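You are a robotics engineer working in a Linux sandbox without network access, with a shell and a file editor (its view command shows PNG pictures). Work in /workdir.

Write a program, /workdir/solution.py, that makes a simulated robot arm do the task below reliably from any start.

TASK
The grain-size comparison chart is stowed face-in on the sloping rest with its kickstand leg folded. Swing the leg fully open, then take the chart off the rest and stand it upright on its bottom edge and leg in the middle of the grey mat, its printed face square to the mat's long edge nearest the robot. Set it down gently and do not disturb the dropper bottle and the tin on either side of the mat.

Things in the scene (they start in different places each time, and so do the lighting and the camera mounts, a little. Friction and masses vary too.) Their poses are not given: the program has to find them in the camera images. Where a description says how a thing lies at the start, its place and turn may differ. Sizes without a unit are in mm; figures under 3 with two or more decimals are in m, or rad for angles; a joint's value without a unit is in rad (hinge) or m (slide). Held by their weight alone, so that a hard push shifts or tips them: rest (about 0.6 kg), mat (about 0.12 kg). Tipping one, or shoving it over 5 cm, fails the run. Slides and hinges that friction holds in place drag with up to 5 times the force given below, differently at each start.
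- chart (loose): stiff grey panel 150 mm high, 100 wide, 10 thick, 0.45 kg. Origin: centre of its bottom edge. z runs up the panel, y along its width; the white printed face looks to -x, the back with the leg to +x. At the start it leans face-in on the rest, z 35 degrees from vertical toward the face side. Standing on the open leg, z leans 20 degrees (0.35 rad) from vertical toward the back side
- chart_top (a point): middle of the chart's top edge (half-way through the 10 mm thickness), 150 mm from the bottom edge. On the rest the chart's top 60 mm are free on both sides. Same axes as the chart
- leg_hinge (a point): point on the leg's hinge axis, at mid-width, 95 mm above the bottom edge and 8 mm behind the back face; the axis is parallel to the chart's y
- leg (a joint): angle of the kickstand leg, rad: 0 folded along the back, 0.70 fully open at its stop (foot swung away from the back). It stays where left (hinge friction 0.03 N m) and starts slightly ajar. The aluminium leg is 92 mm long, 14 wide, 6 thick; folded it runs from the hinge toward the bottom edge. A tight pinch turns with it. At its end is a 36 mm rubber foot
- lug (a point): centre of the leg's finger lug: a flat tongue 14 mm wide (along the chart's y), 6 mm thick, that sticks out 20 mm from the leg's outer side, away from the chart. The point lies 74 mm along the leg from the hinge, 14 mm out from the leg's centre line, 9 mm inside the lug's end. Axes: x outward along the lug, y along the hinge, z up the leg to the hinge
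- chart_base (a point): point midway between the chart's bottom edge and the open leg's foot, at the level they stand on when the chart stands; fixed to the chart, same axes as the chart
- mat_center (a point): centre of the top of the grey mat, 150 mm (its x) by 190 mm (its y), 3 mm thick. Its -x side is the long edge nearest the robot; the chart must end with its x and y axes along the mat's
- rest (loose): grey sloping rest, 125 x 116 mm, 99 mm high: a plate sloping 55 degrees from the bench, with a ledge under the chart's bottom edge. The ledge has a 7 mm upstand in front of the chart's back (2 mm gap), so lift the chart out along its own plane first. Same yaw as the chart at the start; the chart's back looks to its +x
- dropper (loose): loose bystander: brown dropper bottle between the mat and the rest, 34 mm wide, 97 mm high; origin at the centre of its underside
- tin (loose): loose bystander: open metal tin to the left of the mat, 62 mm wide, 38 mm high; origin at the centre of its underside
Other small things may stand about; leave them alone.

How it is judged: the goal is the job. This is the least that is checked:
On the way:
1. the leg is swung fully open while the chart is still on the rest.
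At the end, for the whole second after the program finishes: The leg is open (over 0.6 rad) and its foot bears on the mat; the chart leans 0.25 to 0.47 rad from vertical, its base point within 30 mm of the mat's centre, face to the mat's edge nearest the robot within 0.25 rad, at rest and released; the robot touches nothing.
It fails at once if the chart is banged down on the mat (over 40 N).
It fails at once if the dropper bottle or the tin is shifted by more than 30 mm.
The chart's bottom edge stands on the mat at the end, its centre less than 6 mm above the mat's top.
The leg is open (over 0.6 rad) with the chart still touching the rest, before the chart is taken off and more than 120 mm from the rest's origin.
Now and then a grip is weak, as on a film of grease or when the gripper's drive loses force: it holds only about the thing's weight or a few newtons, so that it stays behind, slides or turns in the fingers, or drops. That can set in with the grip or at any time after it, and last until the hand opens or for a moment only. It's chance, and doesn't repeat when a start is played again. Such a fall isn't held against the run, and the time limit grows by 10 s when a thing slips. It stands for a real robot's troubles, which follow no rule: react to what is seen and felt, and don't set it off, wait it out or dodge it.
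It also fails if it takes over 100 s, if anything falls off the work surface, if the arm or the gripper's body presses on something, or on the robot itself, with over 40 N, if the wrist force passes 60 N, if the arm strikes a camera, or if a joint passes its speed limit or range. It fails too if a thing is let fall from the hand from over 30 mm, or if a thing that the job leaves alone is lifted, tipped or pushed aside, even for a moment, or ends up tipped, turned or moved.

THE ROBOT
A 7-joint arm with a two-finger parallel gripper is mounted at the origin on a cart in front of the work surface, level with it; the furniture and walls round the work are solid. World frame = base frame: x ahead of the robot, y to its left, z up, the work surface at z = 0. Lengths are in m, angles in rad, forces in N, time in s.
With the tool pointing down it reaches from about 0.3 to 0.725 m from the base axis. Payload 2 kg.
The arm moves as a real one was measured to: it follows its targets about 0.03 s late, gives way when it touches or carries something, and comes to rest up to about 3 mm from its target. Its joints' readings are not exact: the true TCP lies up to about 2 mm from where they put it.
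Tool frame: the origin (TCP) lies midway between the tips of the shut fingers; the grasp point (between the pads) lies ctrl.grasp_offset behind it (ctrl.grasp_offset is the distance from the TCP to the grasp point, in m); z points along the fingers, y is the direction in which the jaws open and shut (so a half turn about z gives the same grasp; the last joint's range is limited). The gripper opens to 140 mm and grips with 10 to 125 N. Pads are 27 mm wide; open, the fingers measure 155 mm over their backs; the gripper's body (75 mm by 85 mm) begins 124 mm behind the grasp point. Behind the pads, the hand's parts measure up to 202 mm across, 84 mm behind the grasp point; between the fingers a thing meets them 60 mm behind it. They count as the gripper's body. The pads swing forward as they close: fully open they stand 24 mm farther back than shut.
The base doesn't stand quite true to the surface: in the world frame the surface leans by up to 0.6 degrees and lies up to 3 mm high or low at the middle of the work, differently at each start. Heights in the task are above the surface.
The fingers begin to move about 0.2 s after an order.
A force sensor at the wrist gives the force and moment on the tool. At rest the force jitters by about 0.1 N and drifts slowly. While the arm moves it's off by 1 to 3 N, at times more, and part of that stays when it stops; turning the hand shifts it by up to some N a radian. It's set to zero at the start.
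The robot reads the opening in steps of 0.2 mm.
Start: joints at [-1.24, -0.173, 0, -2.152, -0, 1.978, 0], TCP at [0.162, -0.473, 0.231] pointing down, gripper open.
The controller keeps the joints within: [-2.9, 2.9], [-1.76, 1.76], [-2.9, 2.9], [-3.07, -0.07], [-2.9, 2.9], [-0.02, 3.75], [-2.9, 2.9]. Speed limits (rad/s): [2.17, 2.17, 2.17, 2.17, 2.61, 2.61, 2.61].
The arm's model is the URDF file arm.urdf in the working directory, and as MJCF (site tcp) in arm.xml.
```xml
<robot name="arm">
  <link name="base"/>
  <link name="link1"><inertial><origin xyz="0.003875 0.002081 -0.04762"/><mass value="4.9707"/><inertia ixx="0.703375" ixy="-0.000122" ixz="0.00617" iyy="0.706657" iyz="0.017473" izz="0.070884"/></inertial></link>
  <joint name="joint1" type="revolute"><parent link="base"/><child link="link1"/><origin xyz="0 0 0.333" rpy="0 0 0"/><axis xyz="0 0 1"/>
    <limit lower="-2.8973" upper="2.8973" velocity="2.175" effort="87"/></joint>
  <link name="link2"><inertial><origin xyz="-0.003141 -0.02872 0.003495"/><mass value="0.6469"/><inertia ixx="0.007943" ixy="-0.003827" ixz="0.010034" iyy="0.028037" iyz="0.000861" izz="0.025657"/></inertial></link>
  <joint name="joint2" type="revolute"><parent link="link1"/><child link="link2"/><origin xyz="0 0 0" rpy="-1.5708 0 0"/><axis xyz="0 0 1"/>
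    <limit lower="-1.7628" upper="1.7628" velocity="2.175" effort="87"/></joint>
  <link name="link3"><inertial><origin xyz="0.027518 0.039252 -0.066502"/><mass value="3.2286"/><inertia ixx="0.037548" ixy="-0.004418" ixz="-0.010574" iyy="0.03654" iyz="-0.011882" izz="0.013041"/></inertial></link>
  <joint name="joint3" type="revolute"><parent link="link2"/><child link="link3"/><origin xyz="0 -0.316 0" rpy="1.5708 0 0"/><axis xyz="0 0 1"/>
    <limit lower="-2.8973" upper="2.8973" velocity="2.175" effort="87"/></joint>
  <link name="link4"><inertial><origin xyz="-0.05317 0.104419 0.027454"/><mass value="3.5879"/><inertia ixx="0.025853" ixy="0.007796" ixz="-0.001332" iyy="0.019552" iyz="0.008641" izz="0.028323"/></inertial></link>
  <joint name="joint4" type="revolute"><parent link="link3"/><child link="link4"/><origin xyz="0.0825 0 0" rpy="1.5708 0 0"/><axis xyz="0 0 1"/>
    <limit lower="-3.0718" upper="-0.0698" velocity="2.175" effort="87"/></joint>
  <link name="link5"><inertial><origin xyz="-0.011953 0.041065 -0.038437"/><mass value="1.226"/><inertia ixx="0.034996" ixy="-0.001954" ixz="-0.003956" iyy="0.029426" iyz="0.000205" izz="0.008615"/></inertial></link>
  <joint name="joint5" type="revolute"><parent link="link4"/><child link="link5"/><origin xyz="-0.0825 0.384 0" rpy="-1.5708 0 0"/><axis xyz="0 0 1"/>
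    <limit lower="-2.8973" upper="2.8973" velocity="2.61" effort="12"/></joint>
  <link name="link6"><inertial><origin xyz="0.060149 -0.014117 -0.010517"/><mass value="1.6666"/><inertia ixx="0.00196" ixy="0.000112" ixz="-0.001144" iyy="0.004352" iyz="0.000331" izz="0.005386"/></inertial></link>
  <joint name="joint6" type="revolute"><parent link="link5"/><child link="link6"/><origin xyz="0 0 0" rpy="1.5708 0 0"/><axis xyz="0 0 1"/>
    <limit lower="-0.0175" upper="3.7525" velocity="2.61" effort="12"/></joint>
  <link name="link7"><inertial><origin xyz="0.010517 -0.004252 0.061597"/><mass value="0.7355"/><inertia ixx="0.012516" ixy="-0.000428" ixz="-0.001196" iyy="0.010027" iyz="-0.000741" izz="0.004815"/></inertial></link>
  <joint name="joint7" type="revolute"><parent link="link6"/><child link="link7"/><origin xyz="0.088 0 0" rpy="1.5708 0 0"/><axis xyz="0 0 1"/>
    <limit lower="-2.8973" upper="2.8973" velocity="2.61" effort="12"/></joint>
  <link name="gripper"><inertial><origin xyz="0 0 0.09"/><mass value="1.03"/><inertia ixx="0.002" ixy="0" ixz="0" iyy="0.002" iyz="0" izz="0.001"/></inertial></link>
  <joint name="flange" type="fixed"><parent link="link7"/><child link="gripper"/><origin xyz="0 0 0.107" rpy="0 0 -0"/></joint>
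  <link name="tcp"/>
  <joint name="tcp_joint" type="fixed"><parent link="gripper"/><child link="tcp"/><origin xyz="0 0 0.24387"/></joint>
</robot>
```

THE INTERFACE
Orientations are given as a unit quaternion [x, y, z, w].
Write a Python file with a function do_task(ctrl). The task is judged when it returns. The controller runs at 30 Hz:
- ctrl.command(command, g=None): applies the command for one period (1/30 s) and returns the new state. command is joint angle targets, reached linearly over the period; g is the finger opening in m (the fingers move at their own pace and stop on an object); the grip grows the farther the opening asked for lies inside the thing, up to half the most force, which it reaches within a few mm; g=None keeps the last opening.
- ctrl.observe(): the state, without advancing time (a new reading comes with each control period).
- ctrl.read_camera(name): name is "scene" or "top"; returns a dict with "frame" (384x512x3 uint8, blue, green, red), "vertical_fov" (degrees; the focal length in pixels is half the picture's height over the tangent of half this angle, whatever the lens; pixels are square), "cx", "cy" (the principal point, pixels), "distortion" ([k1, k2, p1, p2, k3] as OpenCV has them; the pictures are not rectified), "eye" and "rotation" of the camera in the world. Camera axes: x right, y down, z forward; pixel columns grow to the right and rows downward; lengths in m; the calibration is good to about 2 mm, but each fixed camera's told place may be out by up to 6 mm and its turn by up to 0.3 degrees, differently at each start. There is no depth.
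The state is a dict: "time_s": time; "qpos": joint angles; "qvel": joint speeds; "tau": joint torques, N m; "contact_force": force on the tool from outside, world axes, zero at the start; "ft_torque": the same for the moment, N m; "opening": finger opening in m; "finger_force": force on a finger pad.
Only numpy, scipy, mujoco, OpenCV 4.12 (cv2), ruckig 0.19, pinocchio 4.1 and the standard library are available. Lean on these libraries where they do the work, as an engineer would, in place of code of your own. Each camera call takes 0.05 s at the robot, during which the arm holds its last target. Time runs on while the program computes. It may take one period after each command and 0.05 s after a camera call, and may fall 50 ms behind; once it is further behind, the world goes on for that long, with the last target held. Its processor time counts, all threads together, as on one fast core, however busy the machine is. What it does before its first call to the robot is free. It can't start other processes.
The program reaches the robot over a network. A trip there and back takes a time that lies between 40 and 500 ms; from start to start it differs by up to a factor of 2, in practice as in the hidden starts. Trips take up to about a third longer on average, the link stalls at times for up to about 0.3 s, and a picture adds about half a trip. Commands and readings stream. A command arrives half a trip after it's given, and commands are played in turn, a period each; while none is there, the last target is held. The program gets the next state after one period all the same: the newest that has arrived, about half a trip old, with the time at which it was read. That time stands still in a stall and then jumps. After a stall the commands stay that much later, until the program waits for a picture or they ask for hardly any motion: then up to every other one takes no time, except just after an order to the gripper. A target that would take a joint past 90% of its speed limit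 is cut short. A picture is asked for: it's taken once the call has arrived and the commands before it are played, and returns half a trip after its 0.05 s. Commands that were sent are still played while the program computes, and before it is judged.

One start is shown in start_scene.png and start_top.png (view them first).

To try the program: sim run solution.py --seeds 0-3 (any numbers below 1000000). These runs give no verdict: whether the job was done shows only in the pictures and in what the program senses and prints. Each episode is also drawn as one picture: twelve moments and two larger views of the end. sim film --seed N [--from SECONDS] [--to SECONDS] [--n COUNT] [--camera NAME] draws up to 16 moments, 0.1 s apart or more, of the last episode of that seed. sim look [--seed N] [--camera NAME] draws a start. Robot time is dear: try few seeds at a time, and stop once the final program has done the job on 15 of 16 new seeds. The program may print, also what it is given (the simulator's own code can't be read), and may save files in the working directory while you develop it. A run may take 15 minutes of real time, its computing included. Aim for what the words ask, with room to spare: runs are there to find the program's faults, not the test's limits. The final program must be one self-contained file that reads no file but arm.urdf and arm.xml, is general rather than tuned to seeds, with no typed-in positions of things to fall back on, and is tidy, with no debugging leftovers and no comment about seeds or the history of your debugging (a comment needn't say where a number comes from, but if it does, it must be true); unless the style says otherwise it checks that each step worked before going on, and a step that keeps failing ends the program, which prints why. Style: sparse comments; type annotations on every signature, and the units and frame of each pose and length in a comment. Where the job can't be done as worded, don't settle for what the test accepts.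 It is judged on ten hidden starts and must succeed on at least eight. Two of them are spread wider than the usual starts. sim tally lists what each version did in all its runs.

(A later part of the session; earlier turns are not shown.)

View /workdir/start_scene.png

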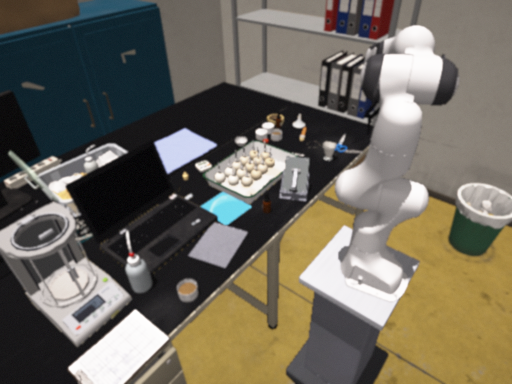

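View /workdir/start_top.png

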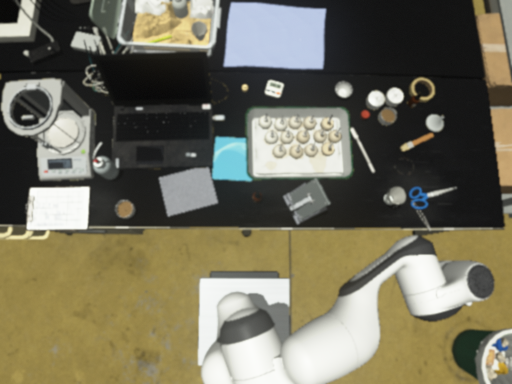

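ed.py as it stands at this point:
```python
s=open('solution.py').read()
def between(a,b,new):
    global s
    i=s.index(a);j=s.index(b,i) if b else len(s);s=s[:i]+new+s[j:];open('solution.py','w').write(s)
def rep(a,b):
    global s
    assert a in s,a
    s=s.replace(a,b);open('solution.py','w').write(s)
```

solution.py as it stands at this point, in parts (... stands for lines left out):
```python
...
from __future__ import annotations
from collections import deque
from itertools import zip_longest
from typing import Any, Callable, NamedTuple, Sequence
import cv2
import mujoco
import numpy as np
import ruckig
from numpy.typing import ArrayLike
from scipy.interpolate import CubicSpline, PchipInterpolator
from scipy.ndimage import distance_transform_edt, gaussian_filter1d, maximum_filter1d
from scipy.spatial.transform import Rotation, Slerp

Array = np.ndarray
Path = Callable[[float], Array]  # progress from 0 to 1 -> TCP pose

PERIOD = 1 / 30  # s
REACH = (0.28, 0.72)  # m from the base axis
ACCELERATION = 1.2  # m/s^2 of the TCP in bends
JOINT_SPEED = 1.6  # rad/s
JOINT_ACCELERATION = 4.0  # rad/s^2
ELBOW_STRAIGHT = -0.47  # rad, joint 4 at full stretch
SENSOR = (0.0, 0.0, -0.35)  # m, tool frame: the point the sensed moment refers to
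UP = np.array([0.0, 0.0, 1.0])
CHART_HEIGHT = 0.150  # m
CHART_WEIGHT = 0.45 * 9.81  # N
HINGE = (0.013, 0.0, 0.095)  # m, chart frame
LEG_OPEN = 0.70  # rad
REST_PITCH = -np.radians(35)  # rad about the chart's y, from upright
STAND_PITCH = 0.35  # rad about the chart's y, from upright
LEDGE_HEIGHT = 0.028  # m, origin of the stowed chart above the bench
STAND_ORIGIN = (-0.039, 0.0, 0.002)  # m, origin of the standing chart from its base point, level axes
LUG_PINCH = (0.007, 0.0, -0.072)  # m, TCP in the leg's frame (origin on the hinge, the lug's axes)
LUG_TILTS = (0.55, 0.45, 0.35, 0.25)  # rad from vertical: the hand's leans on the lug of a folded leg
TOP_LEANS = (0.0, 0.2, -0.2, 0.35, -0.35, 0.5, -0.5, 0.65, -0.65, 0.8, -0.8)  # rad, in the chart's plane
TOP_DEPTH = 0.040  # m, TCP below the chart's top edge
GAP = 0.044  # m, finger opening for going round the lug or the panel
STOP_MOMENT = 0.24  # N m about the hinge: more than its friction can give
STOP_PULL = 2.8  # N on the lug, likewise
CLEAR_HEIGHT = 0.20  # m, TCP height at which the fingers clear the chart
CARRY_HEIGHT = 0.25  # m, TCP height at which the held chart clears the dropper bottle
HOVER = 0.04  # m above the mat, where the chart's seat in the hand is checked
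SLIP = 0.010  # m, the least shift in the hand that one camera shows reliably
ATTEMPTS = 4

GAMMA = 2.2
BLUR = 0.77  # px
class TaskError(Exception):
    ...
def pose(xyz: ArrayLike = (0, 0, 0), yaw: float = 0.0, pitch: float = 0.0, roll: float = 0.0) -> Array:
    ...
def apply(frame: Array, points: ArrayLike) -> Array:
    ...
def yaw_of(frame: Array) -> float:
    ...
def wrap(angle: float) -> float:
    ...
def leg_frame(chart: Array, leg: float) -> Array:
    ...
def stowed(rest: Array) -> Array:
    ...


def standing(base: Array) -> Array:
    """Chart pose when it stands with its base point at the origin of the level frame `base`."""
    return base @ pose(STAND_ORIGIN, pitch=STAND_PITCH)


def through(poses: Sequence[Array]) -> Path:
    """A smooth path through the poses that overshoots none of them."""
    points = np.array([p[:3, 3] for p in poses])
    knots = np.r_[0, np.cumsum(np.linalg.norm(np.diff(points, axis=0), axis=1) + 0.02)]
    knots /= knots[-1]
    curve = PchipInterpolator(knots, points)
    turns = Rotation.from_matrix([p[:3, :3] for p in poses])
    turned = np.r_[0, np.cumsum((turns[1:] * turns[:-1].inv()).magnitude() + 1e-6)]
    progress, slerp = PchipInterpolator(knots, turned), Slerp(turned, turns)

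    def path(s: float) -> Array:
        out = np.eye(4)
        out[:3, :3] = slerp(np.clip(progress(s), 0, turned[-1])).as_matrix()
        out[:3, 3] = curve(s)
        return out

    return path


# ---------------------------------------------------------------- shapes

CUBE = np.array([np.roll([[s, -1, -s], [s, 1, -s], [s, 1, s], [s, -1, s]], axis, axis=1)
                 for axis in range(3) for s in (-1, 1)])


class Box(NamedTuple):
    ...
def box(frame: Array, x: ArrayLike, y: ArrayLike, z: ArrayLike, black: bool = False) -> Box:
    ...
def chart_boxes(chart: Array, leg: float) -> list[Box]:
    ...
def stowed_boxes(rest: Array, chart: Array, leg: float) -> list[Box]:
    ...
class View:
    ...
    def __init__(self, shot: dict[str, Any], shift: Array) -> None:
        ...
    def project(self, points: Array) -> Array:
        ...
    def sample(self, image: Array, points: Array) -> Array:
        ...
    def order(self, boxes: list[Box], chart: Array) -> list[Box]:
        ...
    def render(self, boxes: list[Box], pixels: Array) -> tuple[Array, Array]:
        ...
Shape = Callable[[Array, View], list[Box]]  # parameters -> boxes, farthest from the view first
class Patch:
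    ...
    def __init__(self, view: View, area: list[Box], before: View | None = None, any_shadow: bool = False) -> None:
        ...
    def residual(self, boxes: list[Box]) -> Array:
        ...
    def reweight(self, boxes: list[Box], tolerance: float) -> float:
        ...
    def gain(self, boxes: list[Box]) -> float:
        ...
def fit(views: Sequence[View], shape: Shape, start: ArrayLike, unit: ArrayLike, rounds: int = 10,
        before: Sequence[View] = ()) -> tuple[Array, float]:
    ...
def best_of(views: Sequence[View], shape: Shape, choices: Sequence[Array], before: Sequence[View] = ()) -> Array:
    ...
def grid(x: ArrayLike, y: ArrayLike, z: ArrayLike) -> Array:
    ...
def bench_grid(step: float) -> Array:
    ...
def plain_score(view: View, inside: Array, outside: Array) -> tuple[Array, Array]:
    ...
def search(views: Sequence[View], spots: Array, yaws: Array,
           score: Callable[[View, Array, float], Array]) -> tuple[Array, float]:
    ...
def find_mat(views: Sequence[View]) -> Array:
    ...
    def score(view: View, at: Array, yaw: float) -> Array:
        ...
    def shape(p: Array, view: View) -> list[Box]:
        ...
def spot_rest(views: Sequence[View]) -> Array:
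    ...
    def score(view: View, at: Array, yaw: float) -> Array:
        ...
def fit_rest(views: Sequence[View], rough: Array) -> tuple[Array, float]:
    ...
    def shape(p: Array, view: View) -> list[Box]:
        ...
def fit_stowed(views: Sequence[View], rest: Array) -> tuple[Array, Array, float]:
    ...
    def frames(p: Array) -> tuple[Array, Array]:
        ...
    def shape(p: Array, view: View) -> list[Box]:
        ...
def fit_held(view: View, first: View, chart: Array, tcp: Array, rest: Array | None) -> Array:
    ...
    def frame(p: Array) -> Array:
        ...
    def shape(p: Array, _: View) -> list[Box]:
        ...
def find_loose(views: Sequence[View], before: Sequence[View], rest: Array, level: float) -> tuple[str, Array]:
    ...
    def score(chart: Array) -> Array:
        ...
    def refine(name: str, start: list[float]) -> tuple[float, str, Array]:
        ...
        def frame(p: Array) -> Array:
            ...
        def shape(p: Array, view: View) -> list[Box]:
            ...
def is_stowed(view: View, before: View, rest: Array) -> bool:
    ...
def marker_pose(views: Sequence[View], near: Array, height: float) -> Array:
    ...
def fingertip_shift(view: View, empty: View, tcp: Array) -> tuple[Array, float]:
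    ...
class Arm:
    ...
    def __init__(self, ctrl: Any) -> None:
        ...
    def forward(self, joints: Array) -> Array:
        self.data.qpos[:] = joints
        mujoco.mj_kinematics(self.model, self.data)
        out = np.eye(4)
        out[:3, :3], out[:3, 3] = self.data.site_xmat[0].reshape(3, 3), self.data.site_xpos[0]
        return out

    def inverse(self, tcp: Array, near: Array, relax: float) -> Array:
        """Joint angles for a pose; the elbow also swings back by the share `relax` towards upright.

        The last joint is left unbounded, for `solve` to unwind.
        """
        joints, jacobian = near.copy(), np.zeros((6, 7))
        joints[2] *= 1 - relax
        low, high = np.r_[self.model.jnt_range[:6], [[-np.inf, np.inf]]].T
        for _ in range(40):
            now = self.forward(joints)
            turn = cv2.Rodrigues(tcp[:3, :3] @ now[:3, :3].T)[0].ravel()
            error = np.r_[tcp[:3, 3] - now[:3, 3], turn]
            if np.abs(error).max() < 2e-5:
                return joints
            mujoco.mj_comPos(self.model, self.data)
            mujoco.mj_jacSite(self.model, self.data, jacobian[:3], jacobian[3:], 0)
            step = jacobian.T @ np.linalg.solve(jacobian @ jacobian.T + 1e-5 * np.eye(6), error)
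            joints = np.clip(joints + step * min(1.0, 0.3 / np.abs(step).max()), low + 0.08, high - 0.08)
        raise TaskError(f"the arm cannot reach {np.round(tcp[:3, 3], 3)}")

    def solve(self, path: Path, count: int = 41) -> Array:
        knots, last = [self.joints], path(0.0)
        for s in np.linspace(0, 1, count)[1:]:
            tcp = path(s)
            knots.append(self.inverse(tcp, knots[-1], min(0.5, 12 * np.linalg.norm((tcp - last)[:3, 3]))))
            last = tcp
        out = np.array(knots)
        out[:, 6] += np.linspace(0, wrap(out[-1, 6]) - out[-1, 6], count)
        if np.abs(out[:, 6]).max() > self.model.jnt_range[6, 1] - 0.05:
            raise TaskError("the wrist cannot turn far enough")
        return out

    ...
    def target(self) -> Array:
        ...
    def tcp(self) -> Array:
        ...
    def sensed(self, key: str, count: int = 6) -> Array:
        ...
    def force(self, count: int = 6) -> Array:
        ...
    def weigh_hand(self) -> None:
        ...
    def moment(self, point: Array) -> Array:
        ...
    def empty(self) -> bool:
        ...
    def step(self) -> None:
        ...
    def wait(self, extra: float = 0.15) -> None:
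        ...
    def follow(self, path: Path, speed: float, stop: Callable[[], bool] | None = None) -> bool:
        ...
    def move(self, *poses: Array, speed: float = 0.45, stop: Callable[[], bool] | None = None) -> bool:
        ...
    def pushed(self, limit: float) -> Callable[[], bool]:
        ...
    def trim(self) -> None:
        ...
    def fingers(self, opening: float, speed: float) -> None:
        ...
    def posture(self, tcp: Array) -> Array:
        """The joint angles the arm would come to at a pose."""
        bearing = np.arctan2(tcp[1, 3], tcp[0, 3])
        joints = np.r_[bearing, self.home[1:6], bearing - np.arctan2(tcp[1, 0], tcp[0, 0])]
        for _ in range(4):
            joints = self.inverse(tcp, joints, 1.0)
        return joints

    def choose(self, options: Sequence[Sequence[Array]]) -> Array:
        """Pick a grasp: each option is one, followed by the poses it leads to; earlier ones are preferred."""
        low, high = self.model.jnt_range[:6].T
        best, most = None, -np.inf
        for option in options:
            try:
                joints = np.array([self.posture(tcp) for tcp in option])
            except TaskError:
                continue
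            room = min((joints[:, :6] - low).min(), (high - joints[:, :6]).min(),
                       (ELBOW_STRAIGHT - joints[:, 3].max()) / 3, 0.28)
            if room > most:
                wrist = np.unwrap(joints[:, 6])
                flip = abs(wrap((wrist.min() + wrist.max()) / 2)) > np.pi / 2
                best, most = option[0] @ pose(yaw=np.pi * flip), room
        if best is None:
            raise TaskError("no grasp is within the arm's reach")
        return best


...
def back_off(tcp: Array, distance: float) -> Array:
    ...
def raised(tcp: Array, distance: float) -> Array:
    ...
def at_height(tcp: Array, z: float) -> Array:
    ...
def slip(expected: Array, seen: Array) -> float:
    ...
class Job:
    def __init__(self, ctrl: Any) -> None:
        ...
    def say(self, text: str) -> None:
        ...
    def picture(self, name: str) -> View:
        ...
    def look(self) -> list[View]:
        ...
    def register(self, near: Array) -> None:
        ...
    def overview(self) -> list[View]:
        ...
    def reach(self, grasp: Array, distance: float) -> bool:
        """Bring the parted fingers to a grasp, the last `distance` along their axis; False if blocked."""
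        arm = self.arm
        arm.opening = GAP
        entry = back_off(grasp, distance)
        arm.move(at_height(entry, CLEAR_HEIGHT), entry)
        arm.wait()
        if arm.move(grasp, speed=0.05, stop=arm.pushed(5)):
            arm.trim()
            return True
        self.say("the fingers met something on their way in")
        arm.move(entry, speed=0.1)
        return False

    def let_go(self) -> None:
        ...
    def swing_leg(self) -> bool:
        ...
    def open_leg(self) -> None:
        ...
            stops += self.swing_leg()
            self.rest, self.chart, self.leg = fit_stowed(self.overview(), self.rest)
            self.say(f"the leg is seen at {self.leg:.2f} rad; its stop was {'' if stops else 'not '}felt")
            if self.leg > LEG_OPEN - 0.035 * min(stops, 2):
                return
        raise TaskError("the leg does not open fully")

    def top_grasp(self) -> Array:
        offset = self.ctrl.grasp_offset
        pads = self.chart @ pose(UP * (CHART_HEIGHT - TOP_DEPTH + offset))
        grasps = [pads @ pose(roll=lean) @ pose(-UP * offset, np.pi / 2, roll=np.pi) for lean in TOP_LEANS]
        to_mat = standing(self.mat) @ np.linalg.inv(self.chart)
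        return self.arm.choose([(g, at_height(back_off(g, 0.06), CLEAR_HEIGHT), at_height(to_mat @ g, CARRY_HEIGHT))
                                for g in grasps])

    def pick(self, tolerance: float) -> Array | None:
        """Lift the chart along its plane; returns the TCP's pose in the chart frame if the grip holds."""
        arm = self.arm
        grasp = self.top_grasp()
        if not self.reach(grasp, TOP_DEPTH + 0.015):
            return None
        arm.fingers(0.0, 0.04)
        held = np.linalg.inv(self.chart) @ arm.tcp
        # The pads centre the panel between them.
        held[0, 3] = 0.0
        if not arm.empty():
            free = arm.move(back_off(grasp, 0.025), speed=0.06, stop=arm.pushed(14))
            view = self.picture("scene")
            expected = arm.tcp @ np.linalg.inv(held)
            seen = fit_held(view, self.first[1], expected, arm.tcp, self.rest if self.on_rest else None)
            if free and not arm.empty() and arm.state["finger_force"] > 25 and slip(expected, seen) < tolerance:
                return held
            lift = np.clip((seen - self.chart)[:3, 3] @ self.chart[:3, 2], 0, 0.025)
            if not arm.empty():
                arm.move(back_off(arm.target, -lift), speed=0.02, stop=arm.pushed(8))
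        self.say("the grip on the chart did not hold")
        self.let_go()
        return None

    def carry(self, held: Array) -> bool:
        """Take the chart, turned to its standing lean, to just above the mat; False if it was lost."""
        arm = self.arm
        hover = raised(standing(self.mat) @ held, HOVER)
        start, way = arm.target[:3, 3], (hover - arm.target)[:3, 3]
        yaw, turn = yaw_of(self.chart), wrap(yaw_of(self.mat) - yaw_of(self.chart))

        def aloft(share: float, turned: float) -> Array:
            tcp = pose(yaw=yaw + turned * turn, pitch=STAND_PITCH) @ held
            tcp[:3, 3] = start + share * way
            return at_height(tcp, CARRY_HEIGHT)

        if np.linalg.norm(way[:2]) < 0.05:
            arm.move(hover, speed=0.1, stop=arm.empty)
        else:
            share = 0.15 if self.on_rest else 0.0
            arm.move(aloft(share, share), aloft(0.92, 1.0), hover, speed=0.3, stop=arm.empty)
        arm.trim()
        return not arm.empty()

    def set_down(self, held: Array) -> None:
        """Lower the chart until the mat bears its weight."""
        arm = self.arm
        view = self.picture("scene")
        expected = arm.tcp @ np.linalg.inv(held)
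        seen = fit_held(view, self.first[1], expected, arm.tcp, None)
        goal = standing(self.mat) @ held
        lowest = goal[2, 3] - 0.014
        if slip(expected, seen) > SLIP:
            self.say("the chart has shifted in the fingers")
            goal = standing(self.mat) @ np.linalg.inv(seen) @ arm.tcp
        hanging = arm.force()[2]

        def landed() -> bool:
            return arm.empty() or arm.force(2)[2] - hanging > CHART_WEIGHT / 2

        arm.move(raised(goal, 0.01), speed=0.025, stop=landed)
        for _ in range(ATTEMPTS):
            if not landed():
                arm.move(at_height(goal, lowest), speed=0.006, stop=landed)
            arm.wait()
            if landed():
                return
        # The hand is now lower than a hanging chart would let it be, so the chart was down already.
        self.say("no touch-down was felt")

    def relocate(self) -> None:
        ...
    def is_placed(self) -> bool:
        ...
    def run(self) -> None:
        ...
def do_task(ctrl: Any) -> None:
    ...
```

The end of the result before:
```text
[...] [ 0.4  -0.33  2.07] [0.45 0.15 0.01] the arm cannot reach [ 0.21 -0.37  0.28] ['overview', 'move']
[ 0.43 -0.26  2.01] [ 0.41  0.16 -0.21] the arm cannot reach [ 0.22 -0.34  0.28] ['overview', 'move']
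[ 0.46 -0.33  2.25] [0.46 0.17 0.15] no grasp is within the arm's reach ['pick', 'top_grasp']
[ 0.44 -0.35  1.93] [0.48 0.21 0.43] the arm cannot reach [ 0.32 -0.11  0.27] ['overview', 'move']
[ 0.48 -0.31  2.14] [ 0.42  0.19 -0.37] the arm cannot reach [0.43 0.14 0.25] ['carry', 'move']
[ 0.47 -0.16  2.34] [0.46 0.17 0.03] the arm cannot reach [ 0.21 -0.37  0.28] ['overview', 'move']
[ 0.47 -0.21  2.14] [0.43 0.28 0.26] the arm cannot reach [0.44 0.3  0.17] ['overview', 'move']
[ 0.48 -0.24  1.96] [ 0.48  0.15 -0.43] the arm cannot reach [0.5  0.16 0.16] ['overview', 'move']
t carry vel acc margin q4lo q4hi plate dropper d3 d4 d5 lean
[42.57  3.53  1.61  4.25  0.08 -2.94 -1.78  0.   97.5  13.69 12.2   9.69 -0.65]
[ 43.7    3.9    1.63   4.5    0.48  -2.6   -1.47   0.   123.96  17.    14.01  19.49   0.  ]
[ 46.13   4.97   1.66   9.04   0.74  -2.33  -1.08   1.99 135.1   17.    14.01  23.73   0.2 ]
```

```bash
cd /workdir; python3 - <<'E'
from ed import *
between('def through(','# ---------------------------------------------------------------- shapes','''def through(poses: Sequence[Array]) -> Path:
    """A smooth path through TCP poses that overshoots none of them in place, tilt or spin."""
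    frames = np.array(poses)
    points, pointing = frames[:, :3, 3], frames[:, :3, 2]
    tilts = Rotation.from_quat(np.c_[np.cross(-UP, pointing), 1 - pointing[:, 2]])
    level = tilts.inv().apply(frames[:, :3, 0])
    spins = np.unwrap(np.arctan2(level[:, 1], level[:, 0]))
    knots = np.r_[0, np.cumsum(np.linalg.norm(np.diff(points, axis=0), axis=1) + 0.03)]
    curve = PchipInterpolator(knots / knots[-1], np.c_[points, tilts.as_rotvec(), spins])

    def path(s: float) -> Array:
        values = curve(s)
        out = pose(values[:3], values[6], roll=np.pi)
        out[:3, :3] = Rotation.from_rotvec(values[3:6]).as_matrix() @ out[:3, :3]
        return out

    return path


''')
rep('Rotation, Slerp','Rotation')
between('    def inverse(','        low, high = np.r_','''    def inverse(self, tcp: Array, near: Array) -> Array:
        """Joint angles for a pose, with joint 3 left as it is and joint 7 unbounded."""
        joints, jacobian = near.copy(), np.zeros((6, 7))
''')
rep('            step = jacobian.T','            jacobian[:, 2] = 0\n            step = jacobian.T')
between('        knots, last = [self.joints]','        out = np.array(knots)','''        knots = [self.joints]
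        for s in np.linspace(0, 1, count)[1:]:
            knots.append(self.inverse(path(s), knots[-1]))
''')
rep('        out[:, 6] +=','        # Spin the hand the other way round if the short way passes the end of its range.\n        out[:, 6] +=')
between('        joints = np.r_[bearing','    def choose(','''        return self.inverse(tcp, np.r_[bearing, self.home[1:6], bearing - np.arctan2(tcp[1, 0], tcp[0, 0])])

''')
rep('def aloft(share: float, turned: float)','def aloft(share: float, turned: float, pitch: float = STAND_PITCH)')
rep('turn, pitch=STAND_PITCH) @ held','turn, pitch=pitch) @ held')
between('            share = 0.15 if','        arm.trim()\n        return not arm.empty','''            rise = aloft(0.12, 0.1, -0.15) if self.on_rest else aloft(0.0, 0.0)
            arm.move(rise, aloft(0.4, 0.45), aloft(0.92, 1.0), hover, speed=0.3, stop=arm.empty)
''')
rep('''        return self.arm.choose([(g, at_height(back_off(g, 0.06), CLEAR_HEIGHT), at_height(to_mat @ g, CARRY_HEIGHT))
                                for g in grasps])''','''        return self.arm.choose([(g, at_height(back_off(g, 0.06), CLEAR_HEIGHT),
                                 at_height(to_mat @ g, CARRY_HEIGHT), back_off(to_mat @ g, 0.06)) for g in grasps])''')
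E
for i in 1 2 3 4; do python3 mc.py $i > /tmp/mc$i 2>&1 & done; wait; cat /tmp/mc?
```

```text
[ 0.44 -0.29  2.14] [0.44 0.22 0.25] the arm cannot reach [ 0.46 -0.17  0.25] ['carry', 'move']
t carry vel acc margin q4lo q4hi plate dropper d3 d4 d5 lean
[ 42.53   3.6    1.6    4.03   0.15  -2.92  -1.87   0.   107.86  10.78  12.2    6.73  -0.8 ]
[ 44.03   4.07   1.66   4.59   0.39  -2.68  -1.47   8.13 126.25  17.    14.01  16.26   0.  ]
[ 46.37   6.23   1.82  11.65   0.72  -2.32  -0.88  12.02 133.78  17.    14.01  23.91   0.  ]
[ 0.38 -0.35  2.13] [ 0.41  0.2  -0.01] the arm cannot reach [ 0.42 -0.23  0.25] ['carry', 'move']
[ 0.38 -0.35  2.23] [ 0.45  0.14 -0.24] the arm cannot reach [ 0.43 -0.24  0.25] ['carry', 'move']
[ 0.46 -0.32  2.31] [0.48 0.15 0.14] no grasp is within the arm's reach ['pick', 'top_grasp']
t carry vel acc margin q4lo q4hi plate dropper d3 d4 d5 lean
[ 42.8    3.63   1.59   4.05   0.12  -2.95  -1.85   0.   100.29  13.71  12.21   9.72  -0.65]
[ 43.87   4.1    1.66   4.69   0.5   -2.57  -1.48   9.15 123.94  17.    14.01  18.57   0.  ]
[ 46.17   5.43   1.75  12.27   0.76  -2.31  -1.08  12.77 133.66  17.    14.01  24.06   0.2 ]
[ 0.39 -0.3   2.17] [ 0.41  0.16 -0.01] the arm cannot reach [ 0.42 -0.22  0.25] ['carry', 'move']
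[ 0.46 -0.3   2.19] [0.44 0.29 0.3 ] the arm cannot reach [ 0.48 -0.15  0.25] ['carry', 'move']
[ 0.4  -0.31  2.34] [0.4  0.26 0.38] the arm cannot reach [ 0.43 -0.18  0.25] ['carry', 'move']
[ 0.47 -0.34  2.27] [ 0.43  0.27 -0.5 ] no grasp is within the arm's reach ['pick', 'top_grasp']
t carry vel acc margin q4lo q4hi plate dropper d3 d4 d5 lean
[ 42.6    3.43   1.6    3.96   0.15  -2.93  -1.87   0.   104.56  10.77  12.2    7.02  -0.8 ]
[ 44.27   4.2    1.67   4.84   0.4   -2.67  -1.5    7.68 121.48  17.    12.66  16.31  -0.2 ]
[ 46.27   6.17   1.8   11.99   0.69  -2.35  -0.84  12.12 134.23  17.    14.01  23.73   0.  ]
[ 0.41 -0.27  2.31] [0.43 0.21 0.46] the arm cannot reach [ 0.45 -0.16  0.25] ['carry', 'move']
[ 0.4  -0.33  2.07] [0.45 0.15 0.01] the arm cannot reach [ 0.43 -0.25  0.25] ['carry', 'move']
[ 0.46 -0.33  2.25] [0.46 0.17 0.15] no grasp is within the arm's reach ['pick', 'top_grasp']
[ 0.44 -0.35  1.93] [0.48 0.21 0.43] the arm cannot reach [ 0.47 -0.21  0.25] ['carry', 'move']
t carry vel acc margin q4lo q4hi plate dropper d3 d4 d5 lean
[ 42.53   3.5    1.59   3.65   0.12  -2.95  -1.82   0.   100.72  10.8   12.2    9.69  -0.8 ]
[ 43.98   4.05   1.67   4.61   0.43  -2.64  -1.46   8.9  123.08  17.    13.34  19.13   0.  ]
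[ 46.9    6.33   1.81  11.08   0.74  -2.33  -0.92  12.8  133.77  17.    14.01  23.72   0.2 ]
```

```bash
cd /workdir; python3 - <<'E'
from ed import *
between('    def top_grasp','        offset = self.ctrl','''    def route(self, held: Array) -> list[Array]:
        """TCP poses that take the lifted chart to just above the mat; `held` is the TCP in the chart frame."""
        hover = raised(standing(self.mat) @ held, HOVER)
        start = back_off(self.chart, -LIFT) @ held
        way = (hover - start)[:3, 3]
        if np.linalg.norm(way[:2]) < 0.05:
            return [hover]
        yaw, turn = yaw_of(self.chart), wrap(yaw_of(self.mat) - yaw_of(self.chart))

        def aloft(shift: Array, turned: float, pitch: float) -> Array:
            tcp = pose(UP * CARRY_HEIGHT, yaw + turned * turn, pitch) @ held
            tcp[:2, 3] = start[:2, 3] + shift[:2]
            return tcp

        out = apply(pose(yaw=yaw), (0.045, 0, 0))
        rise = aloft(out, 0.1, -0.15) if self.on_rest else aloft(np.zeros(3), 0.0, STAND_PITCH)
        # A hand that leans sideways would crowd the elbow if the chart took its standing lean this early.
        return [rise, aloft(0.45 * way, 0.5, STAND_PITCH - abs(held[1, 2])), aloft(0.94 * way, 1.0, STAND_PITCH), hover]

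    def top_grasp(self) -> Array:
''')
between('        to_mat = standing','    def pick(','''        return self.arm.choose([(grasp, at_height(back_off(grasp, 0.06), CLEAR_HEIGHT),
                                 *self.route(np.linalg.inv(self.chart) @ grasp)) for grasp in grasps])

''')
between('    def carry(','    def set_down','''    def carry(self, held: Array) -> bool:
        """False if the chart was lost on the way."""
        if self.arm.move(*self.route(held), speed=0.3, stop=self.arm.empty):
            self.arm.trim()
        return not self.arm.empty()

''')
rep('CARRY_HEIGHT = 0.25  # m, TCP height at which the held chart clears the dropper bottle',"LIFT = 0.025  # m along the chart's plane, out of the ledge\nCARRY_HEIGHT = 0.14  # m, height at which the chart's bottom edge clears the dropper bottle")
rep('arm.move(back_off(grasp, 0.025), speed=0.06','arm.move(pose(LIFT * along) @ grasp, speed=0.06')
rep('''        if not arm.empty():
            free =''','''        along = self.chart[:3, 2]
        if not arm.empty():
            free =''')
rep('''lift = np.clip((seen - self.chart)[:3, 3] @ self.chart[:3, 2], 0, 0.025)''','''risen = np.clip((seen - self.chart)[:3, 3] @ along, 0, LIFT)''')
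rep('back_off(arm.target, -lift)','pose(-risen * along) @ arm.target')
rep('back_off(self.chart, -LIFT) @ held','self.chart @ pose(UP * LIFT) @ held')
E
for i in 1 2 3 4; do python3 mc.py $i > /tmp/mc$i 2>&1 & done; wait; cat /tmp/mc?; cat solution.py wrap.py > dev.py; sim run dev.py --seeds 1,3,11,12
```

```text
t carry vel acc margin q4lo q4hi plate dropper d3 d4 d5 lean
[ 42.5    3.57   1.63   4.03   0.13  -2.94  -1.87   1.4  113.71  13.8   12.21   6.73  -0.65]
[ 43.82   4.05   1.65   4.64   0.36  -2.71  -1.46   7.17 125.48  17.    14.01  16.23   0.  ]
[ 45.33   5.47   1.7   12.01   0.72  -2.32  -0.71   9.21 127.42  17.    14.01  23.91   0.  ]
[ 0.38 -0.35  2.23] [ 0.45  0.14 -0.24] the arm cannot reach [ 0.45 -0.15  0.25] ['carry', 'move']
[ 0.46 -0.32  2.31] [0.48 0.15 0.14] no grasp is within the arm's reach ['pick', 'top_grasp']
t carry vel acc margin q4lo q4hi plate dropper d3 d4 d5 lean
[ 42.77   3.6    1.58   4.05   0.18  -2.89  -1.85   2.44 106.14  16.34  12.21   9.72  -0.5 ]
[ 43.67   4.08   1.64   4.72   0.45  -2.62  -1.47   6.9  124.79  17.    14.01  18.64   0.  ]
[ 44.87   5.1    1.67  12.27   0.76  -2.31  -0.77   8.8  127.12  17.    14.01  24.06   0.  ]
[ 0.4  -0.31  2.34] [0.4  0.26 0.38] no grasp is within the arm's reach ['pick', 'top_grasp']
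[ 0.47 -0.34  2.27] [ 0.43  0.27 -0.5 ] no grasp is within the arm's reach ['pick', 'top_grasp']
t carry vel acc margin q4lo q4hi plate dropper d3 d4 d5 lean
[ 42.57   3.4    1.62   3.77   0.14  -2.93  -1.87   1.63 110.59  13.72  12.21   7.02  -0.65]
[ 43.95   4.12   1.65   4.97   0.4   -2.67  -1.48   6.67 125.03  17.    12.66  17.02  -0.2 ]
[ 45.7    5.43   1.69  11.99   0.69  -2.35  -0.7    9.51 127.89  17.    14.01  23.73   0.  ]
[ 0.48 -0.26  2.31] [0.47 0.13 0.11] the arm cannot reach [ 0.51 -0.09  0.25] ['carry', 'move']
[ 0.46 -0.33  2.25] [0.46 0.17 0.15] no grasp is within the arm's reach ['pick', 'top_grasp']
t carry vel acc margin q4lo q4hi plate dropper d3 d4 d5 lean
[ 42.5    3.47   1.6    3.73   0.17  -2.9   -1.82   1.94 107.35  13.73  12.21   9.69  -0.65]
[ 43.78   4.03   1.64   4.64   0.43  -2.65  -1.45   6.68 124.8   17.    13.34  18.63  -0.1 ]
[ 46.     5.57   1.71  12.75   0.74  -2.33  -0.88   9.24 127.84  17.    14.01  23.72   0.  ]
seed 1: ran (51.43 s, 2.29 s of it while the program computed)
  peaks (forces smoothed over 0.04 s; joint_speed as a share of its limit): {'wrist_N': 8.9, 'joint_speed': 0.67}
  printed:
     23.9 s: the leg is seen at 0.73 rad; its stop was felt
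       inhand [ 0.  -1.6 -0.3] -0.024
       inhand [ 0.   3.7 -1.3] 0.018
     49.5 s: the chart stands 3 mm from the mat's centre, turned by 0.02 rad
    Done: the chart stands on the mat.
    /workdir/data/r94746.pkl
seed 3: ran (47.13 s, 2.35 s of it while the program computed)
  peaks (forces smoothed over 0.04 s; joint_speed as a share of its limit): {'wrist_N': 7.35, 'joint_speed': 0.67}
  printed:
     22.4 s: the leg is seen at 0.72 rad; its stop was felt
       inhand [ 0.   3.4 -0.2] 0.042
       inhand [ 0.  -4.5 -1. ] -0.029
     45.3 s: the chart stands 2 mm from the mat's centre, turned by 0.01 rad
    Done: the chart stands on the mat.
    /workdir/data/r53672.pkl
seed 11: ran (44.39 s, 2.27 s of it while the program computed)
  peaks (forces smoothed over 0.04 s; joint_speed as a share of its limit): {'wrist_N': 9.65, 'joint_speed': 0.64}
  printed:
     20.2 s: the leg is seen at 0.71 rad; its stop was felt
       inhand [0.  0.7 0.3] 0.018
       inhand [-0.  -1.5 -4.1] -0.002
     42.5 s: the chart stands 2 mm from the mat's centre, turned by 0.04 rad
    Done: the chart stands on the mat.
    /workdir/data/r00237.pkl
seed 12: ran (51.24 s, 2.32 s of it while the program computed)
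  peaks (forces smoothed over 0.04 s; joint_speed as a share of its limit): {'wrist_N': 8.97, 'joint_speed': 0.69}
  printed:
     25.0 s: the leg is seen at 0.71 rad; its stop was felt
       inhand [ 0.  -2.8 -0.2] 0.008
       inhand [-0.  -4.5 -4.2] -0.023
     49.3 s: the chart stands 1 mm from the mat's centre, turned by 0.02 rad
    Done: the chart stands on the mat.
    /workdir/data/r97499.pkl
seed 1 drawn, picture: /workdir/pics/film_26_1.png
seed 3 drawn, picture: /workdir/pics/film_26_3.png
seed 11 drawn, picture: /workdir/pics/film_26_11.png
seed 12 drawn, picture: /workdir/pics/film_26_12.png
4 run
```

```bash
cd /workdir; cat > inj.py <<'E'

_cmd=_Proxy.command
_PLAN=eval(open('/workdir/plan.txt').read())
def _inj(s,q,g=None):
    if not hasattr(s,'a'): s.a=Arm(s.c); s.n=0; s.done=False
    kind,val=_PLAN[int(s.shots[0][1]['eye'][0]*1e7%1e5)]
    p=s.a.forward(q)[:3,3]; t=s.c.observe()['time_s']
    if not s.done:
        if kind in('lug','behind') and t>(8.5 if kind=='lug' else 20) and p[2]<.17:
            if g<val: g=val; s.n=1
            elif s.n and g>.03: s.done=True
        if kind in('drop','slide') and t>20 and g==0 and (s.n or (p[1]>val and p[2]>.17)):
            s.n+=1; g=.012 if kind=='drop' else .0102
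            if s.n==1: print('   inject',kind,t,p)
            s.done=s.n>=(8 if kind=='drop' else 2)
    return _cmd(s,q,g)
_Proxy.command=_inj
E
echo "{83777:('lug',.0142),16775:('behind',.0099),82898:('drop',-.10),47856:('slide',0.),24600:('drop',.10),27058:('drop',.22)}" > plan.txt; cat solution.py wrap.py inj.py > devinj.py; sim run devinj.py --seeds 0,2,4,5,6,7
```

```text
seed 0: ran (61.22 s, 2.25 s of it while the program computed)
  peaks (forces smoothed over 0.04 s; joint_speed as a share of its limit): {'wrist_N': 9.67, 'joint_speed': 0.65}
  printed:
     12.6 s: the lug is not pinched
     18.3 s: the leg is seen at 0.13 rad; its stop was not felt
     35.3 s: the leg is seen at 0.74 rad; its stop was felt
       inhand [ 0.  -0.5  0.9] -0.004
       inhand [0.  5.2 2.5] 0.014
     59.3 s: the chart stands 1 mm from the mat's centre, turned by 0.01 rad
    Done: the chart stands on the mat.
    /workdir/data/r83777.pkl
seed 2: ran (59.93 s, 2.52 s of it while the program computed)
  peaks (forces smoothed over 0.04 s; joint_speed as a share of its limit): {'wrist_N': 8.73, 'joint_speed': 0.69}
  printed:
     20.9 s: the leg is seen at 0.73 rad; its stop was felt
     28.7 s: the grip on the chart did not hold
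       inhand [ 0.  -0.8  0.6] -0.008
       inhand [0.  2.5 1.4] -0.013
     58.0 s: the chart stands 3 mm from the mat's centre, turned by 0.01 rad
    Done: the chart stands on the mat.
    /workdir/data/r16775.pkl
seed 4: ran (44.78 s, 1.82 s of it while the program computed)
  peaks (forces smoothed over 0.04 s; joint_speed as a share of its limit): {'wrist_N': 13.93, 'joint_speed': 0.7}
  printed:
     24.9 s: the leg is seen at 0.73 rad; its stop was felt
       inhand [ 0.  -0.2 -0.2] 0.002
       inject drop 34.3583 [ 0.4343 -0.0954  0.2444]
     36.1 s: the chart slipped out of the fingers
    Giving up: the chart has fallen over and lies face down.
    /workdir/data/r82898.pkl
seed 5: ran (44.73 s, 1.84 s of it while the program computed)
  peaks (forces smoothed over 0.04 s; joint_speed as a share of its limit): {'wrist_N': 9.5, 'joint_speed': 0.64}
  printed:
     20.8 s: the leg is seen at 0.70 rad; its stop was felt
       inhand [ 0.   2.5 -4.3] 0.043
       inject slide 30.4667 [0.4327 0.0042 0.2438]
       inhand [ 0.  -0.2 -5.2] 0.034
     42.9 s: the chart stands 3 mm from the mat's centre, turned by 0.02 rad
    Done: the chart stands on the mat.
    /workdir/data/r47856.pkl
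seed 6: ran (40.15 s, 2.37 s of it while the program computed)
  peaks (forces smoothed over 0.04 s; joint_speed as a share of its limit): {'wrist_N': 10.61, 'joint_speed': 0.7}
  printed:
     21.5 s: the leg is seen at 0.70 rad; its stop was felt
       inhand [-0.   0.8  0.2] 0.002
       inject drop 31.2167 [0.4392 0.1078 0.2441]
     32.2 s: the chart slipped out of the fingers
    Giving up: the chart has fallen over and lies face up.
    /workdir/data/r24600.pkl
seed 7: ran (63.17 s, 2.67 s of it while the program computed)
  peaks (forces smoothed over 0.04 s; joint_speed as a share of its limit): {'wrist_N': 8.26, 'joint_speed': 0.63}
  printed:
     21.8 s: the leg is seen at 0.71 rad; its stop was felt
       inhand [ 0.  -2.6 -0.4] -0.011
       inject drop 31.9917 [0.4293 0.2208 0.2386]
     33.2 s: the chart slipped out of the fingers
     39.2 s: the chart stands 28 mm from the mat's centre, turned by 0.03 rad
       inhand [ 0.  -2.2 -1.3] -0.017
       inhand [-0.  -0.5 -6.6] 0.012
     61.3 s: the chart stands 2 mm from the mat's centre, turned by 0.01 rad
    Done: the chart stands on the mat.
    /workdir/data/r27058.pkl
seed 0 drawn, picture: /workdir/pics/film_32_0.png
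seed 2 drawn, picture: /workdir/pics/film_32_2.png
seed 4 drawn, picture: /workdir/pics/film_32_4.png
seed 5 drawn, picture: /workdir/pics/film_32_5.png
seed 6 drawn, picture: /workdir/pics/film_32_6.png
seed 7 drawn, picture: /workdir/pics/film_32_7.png
6 run
```

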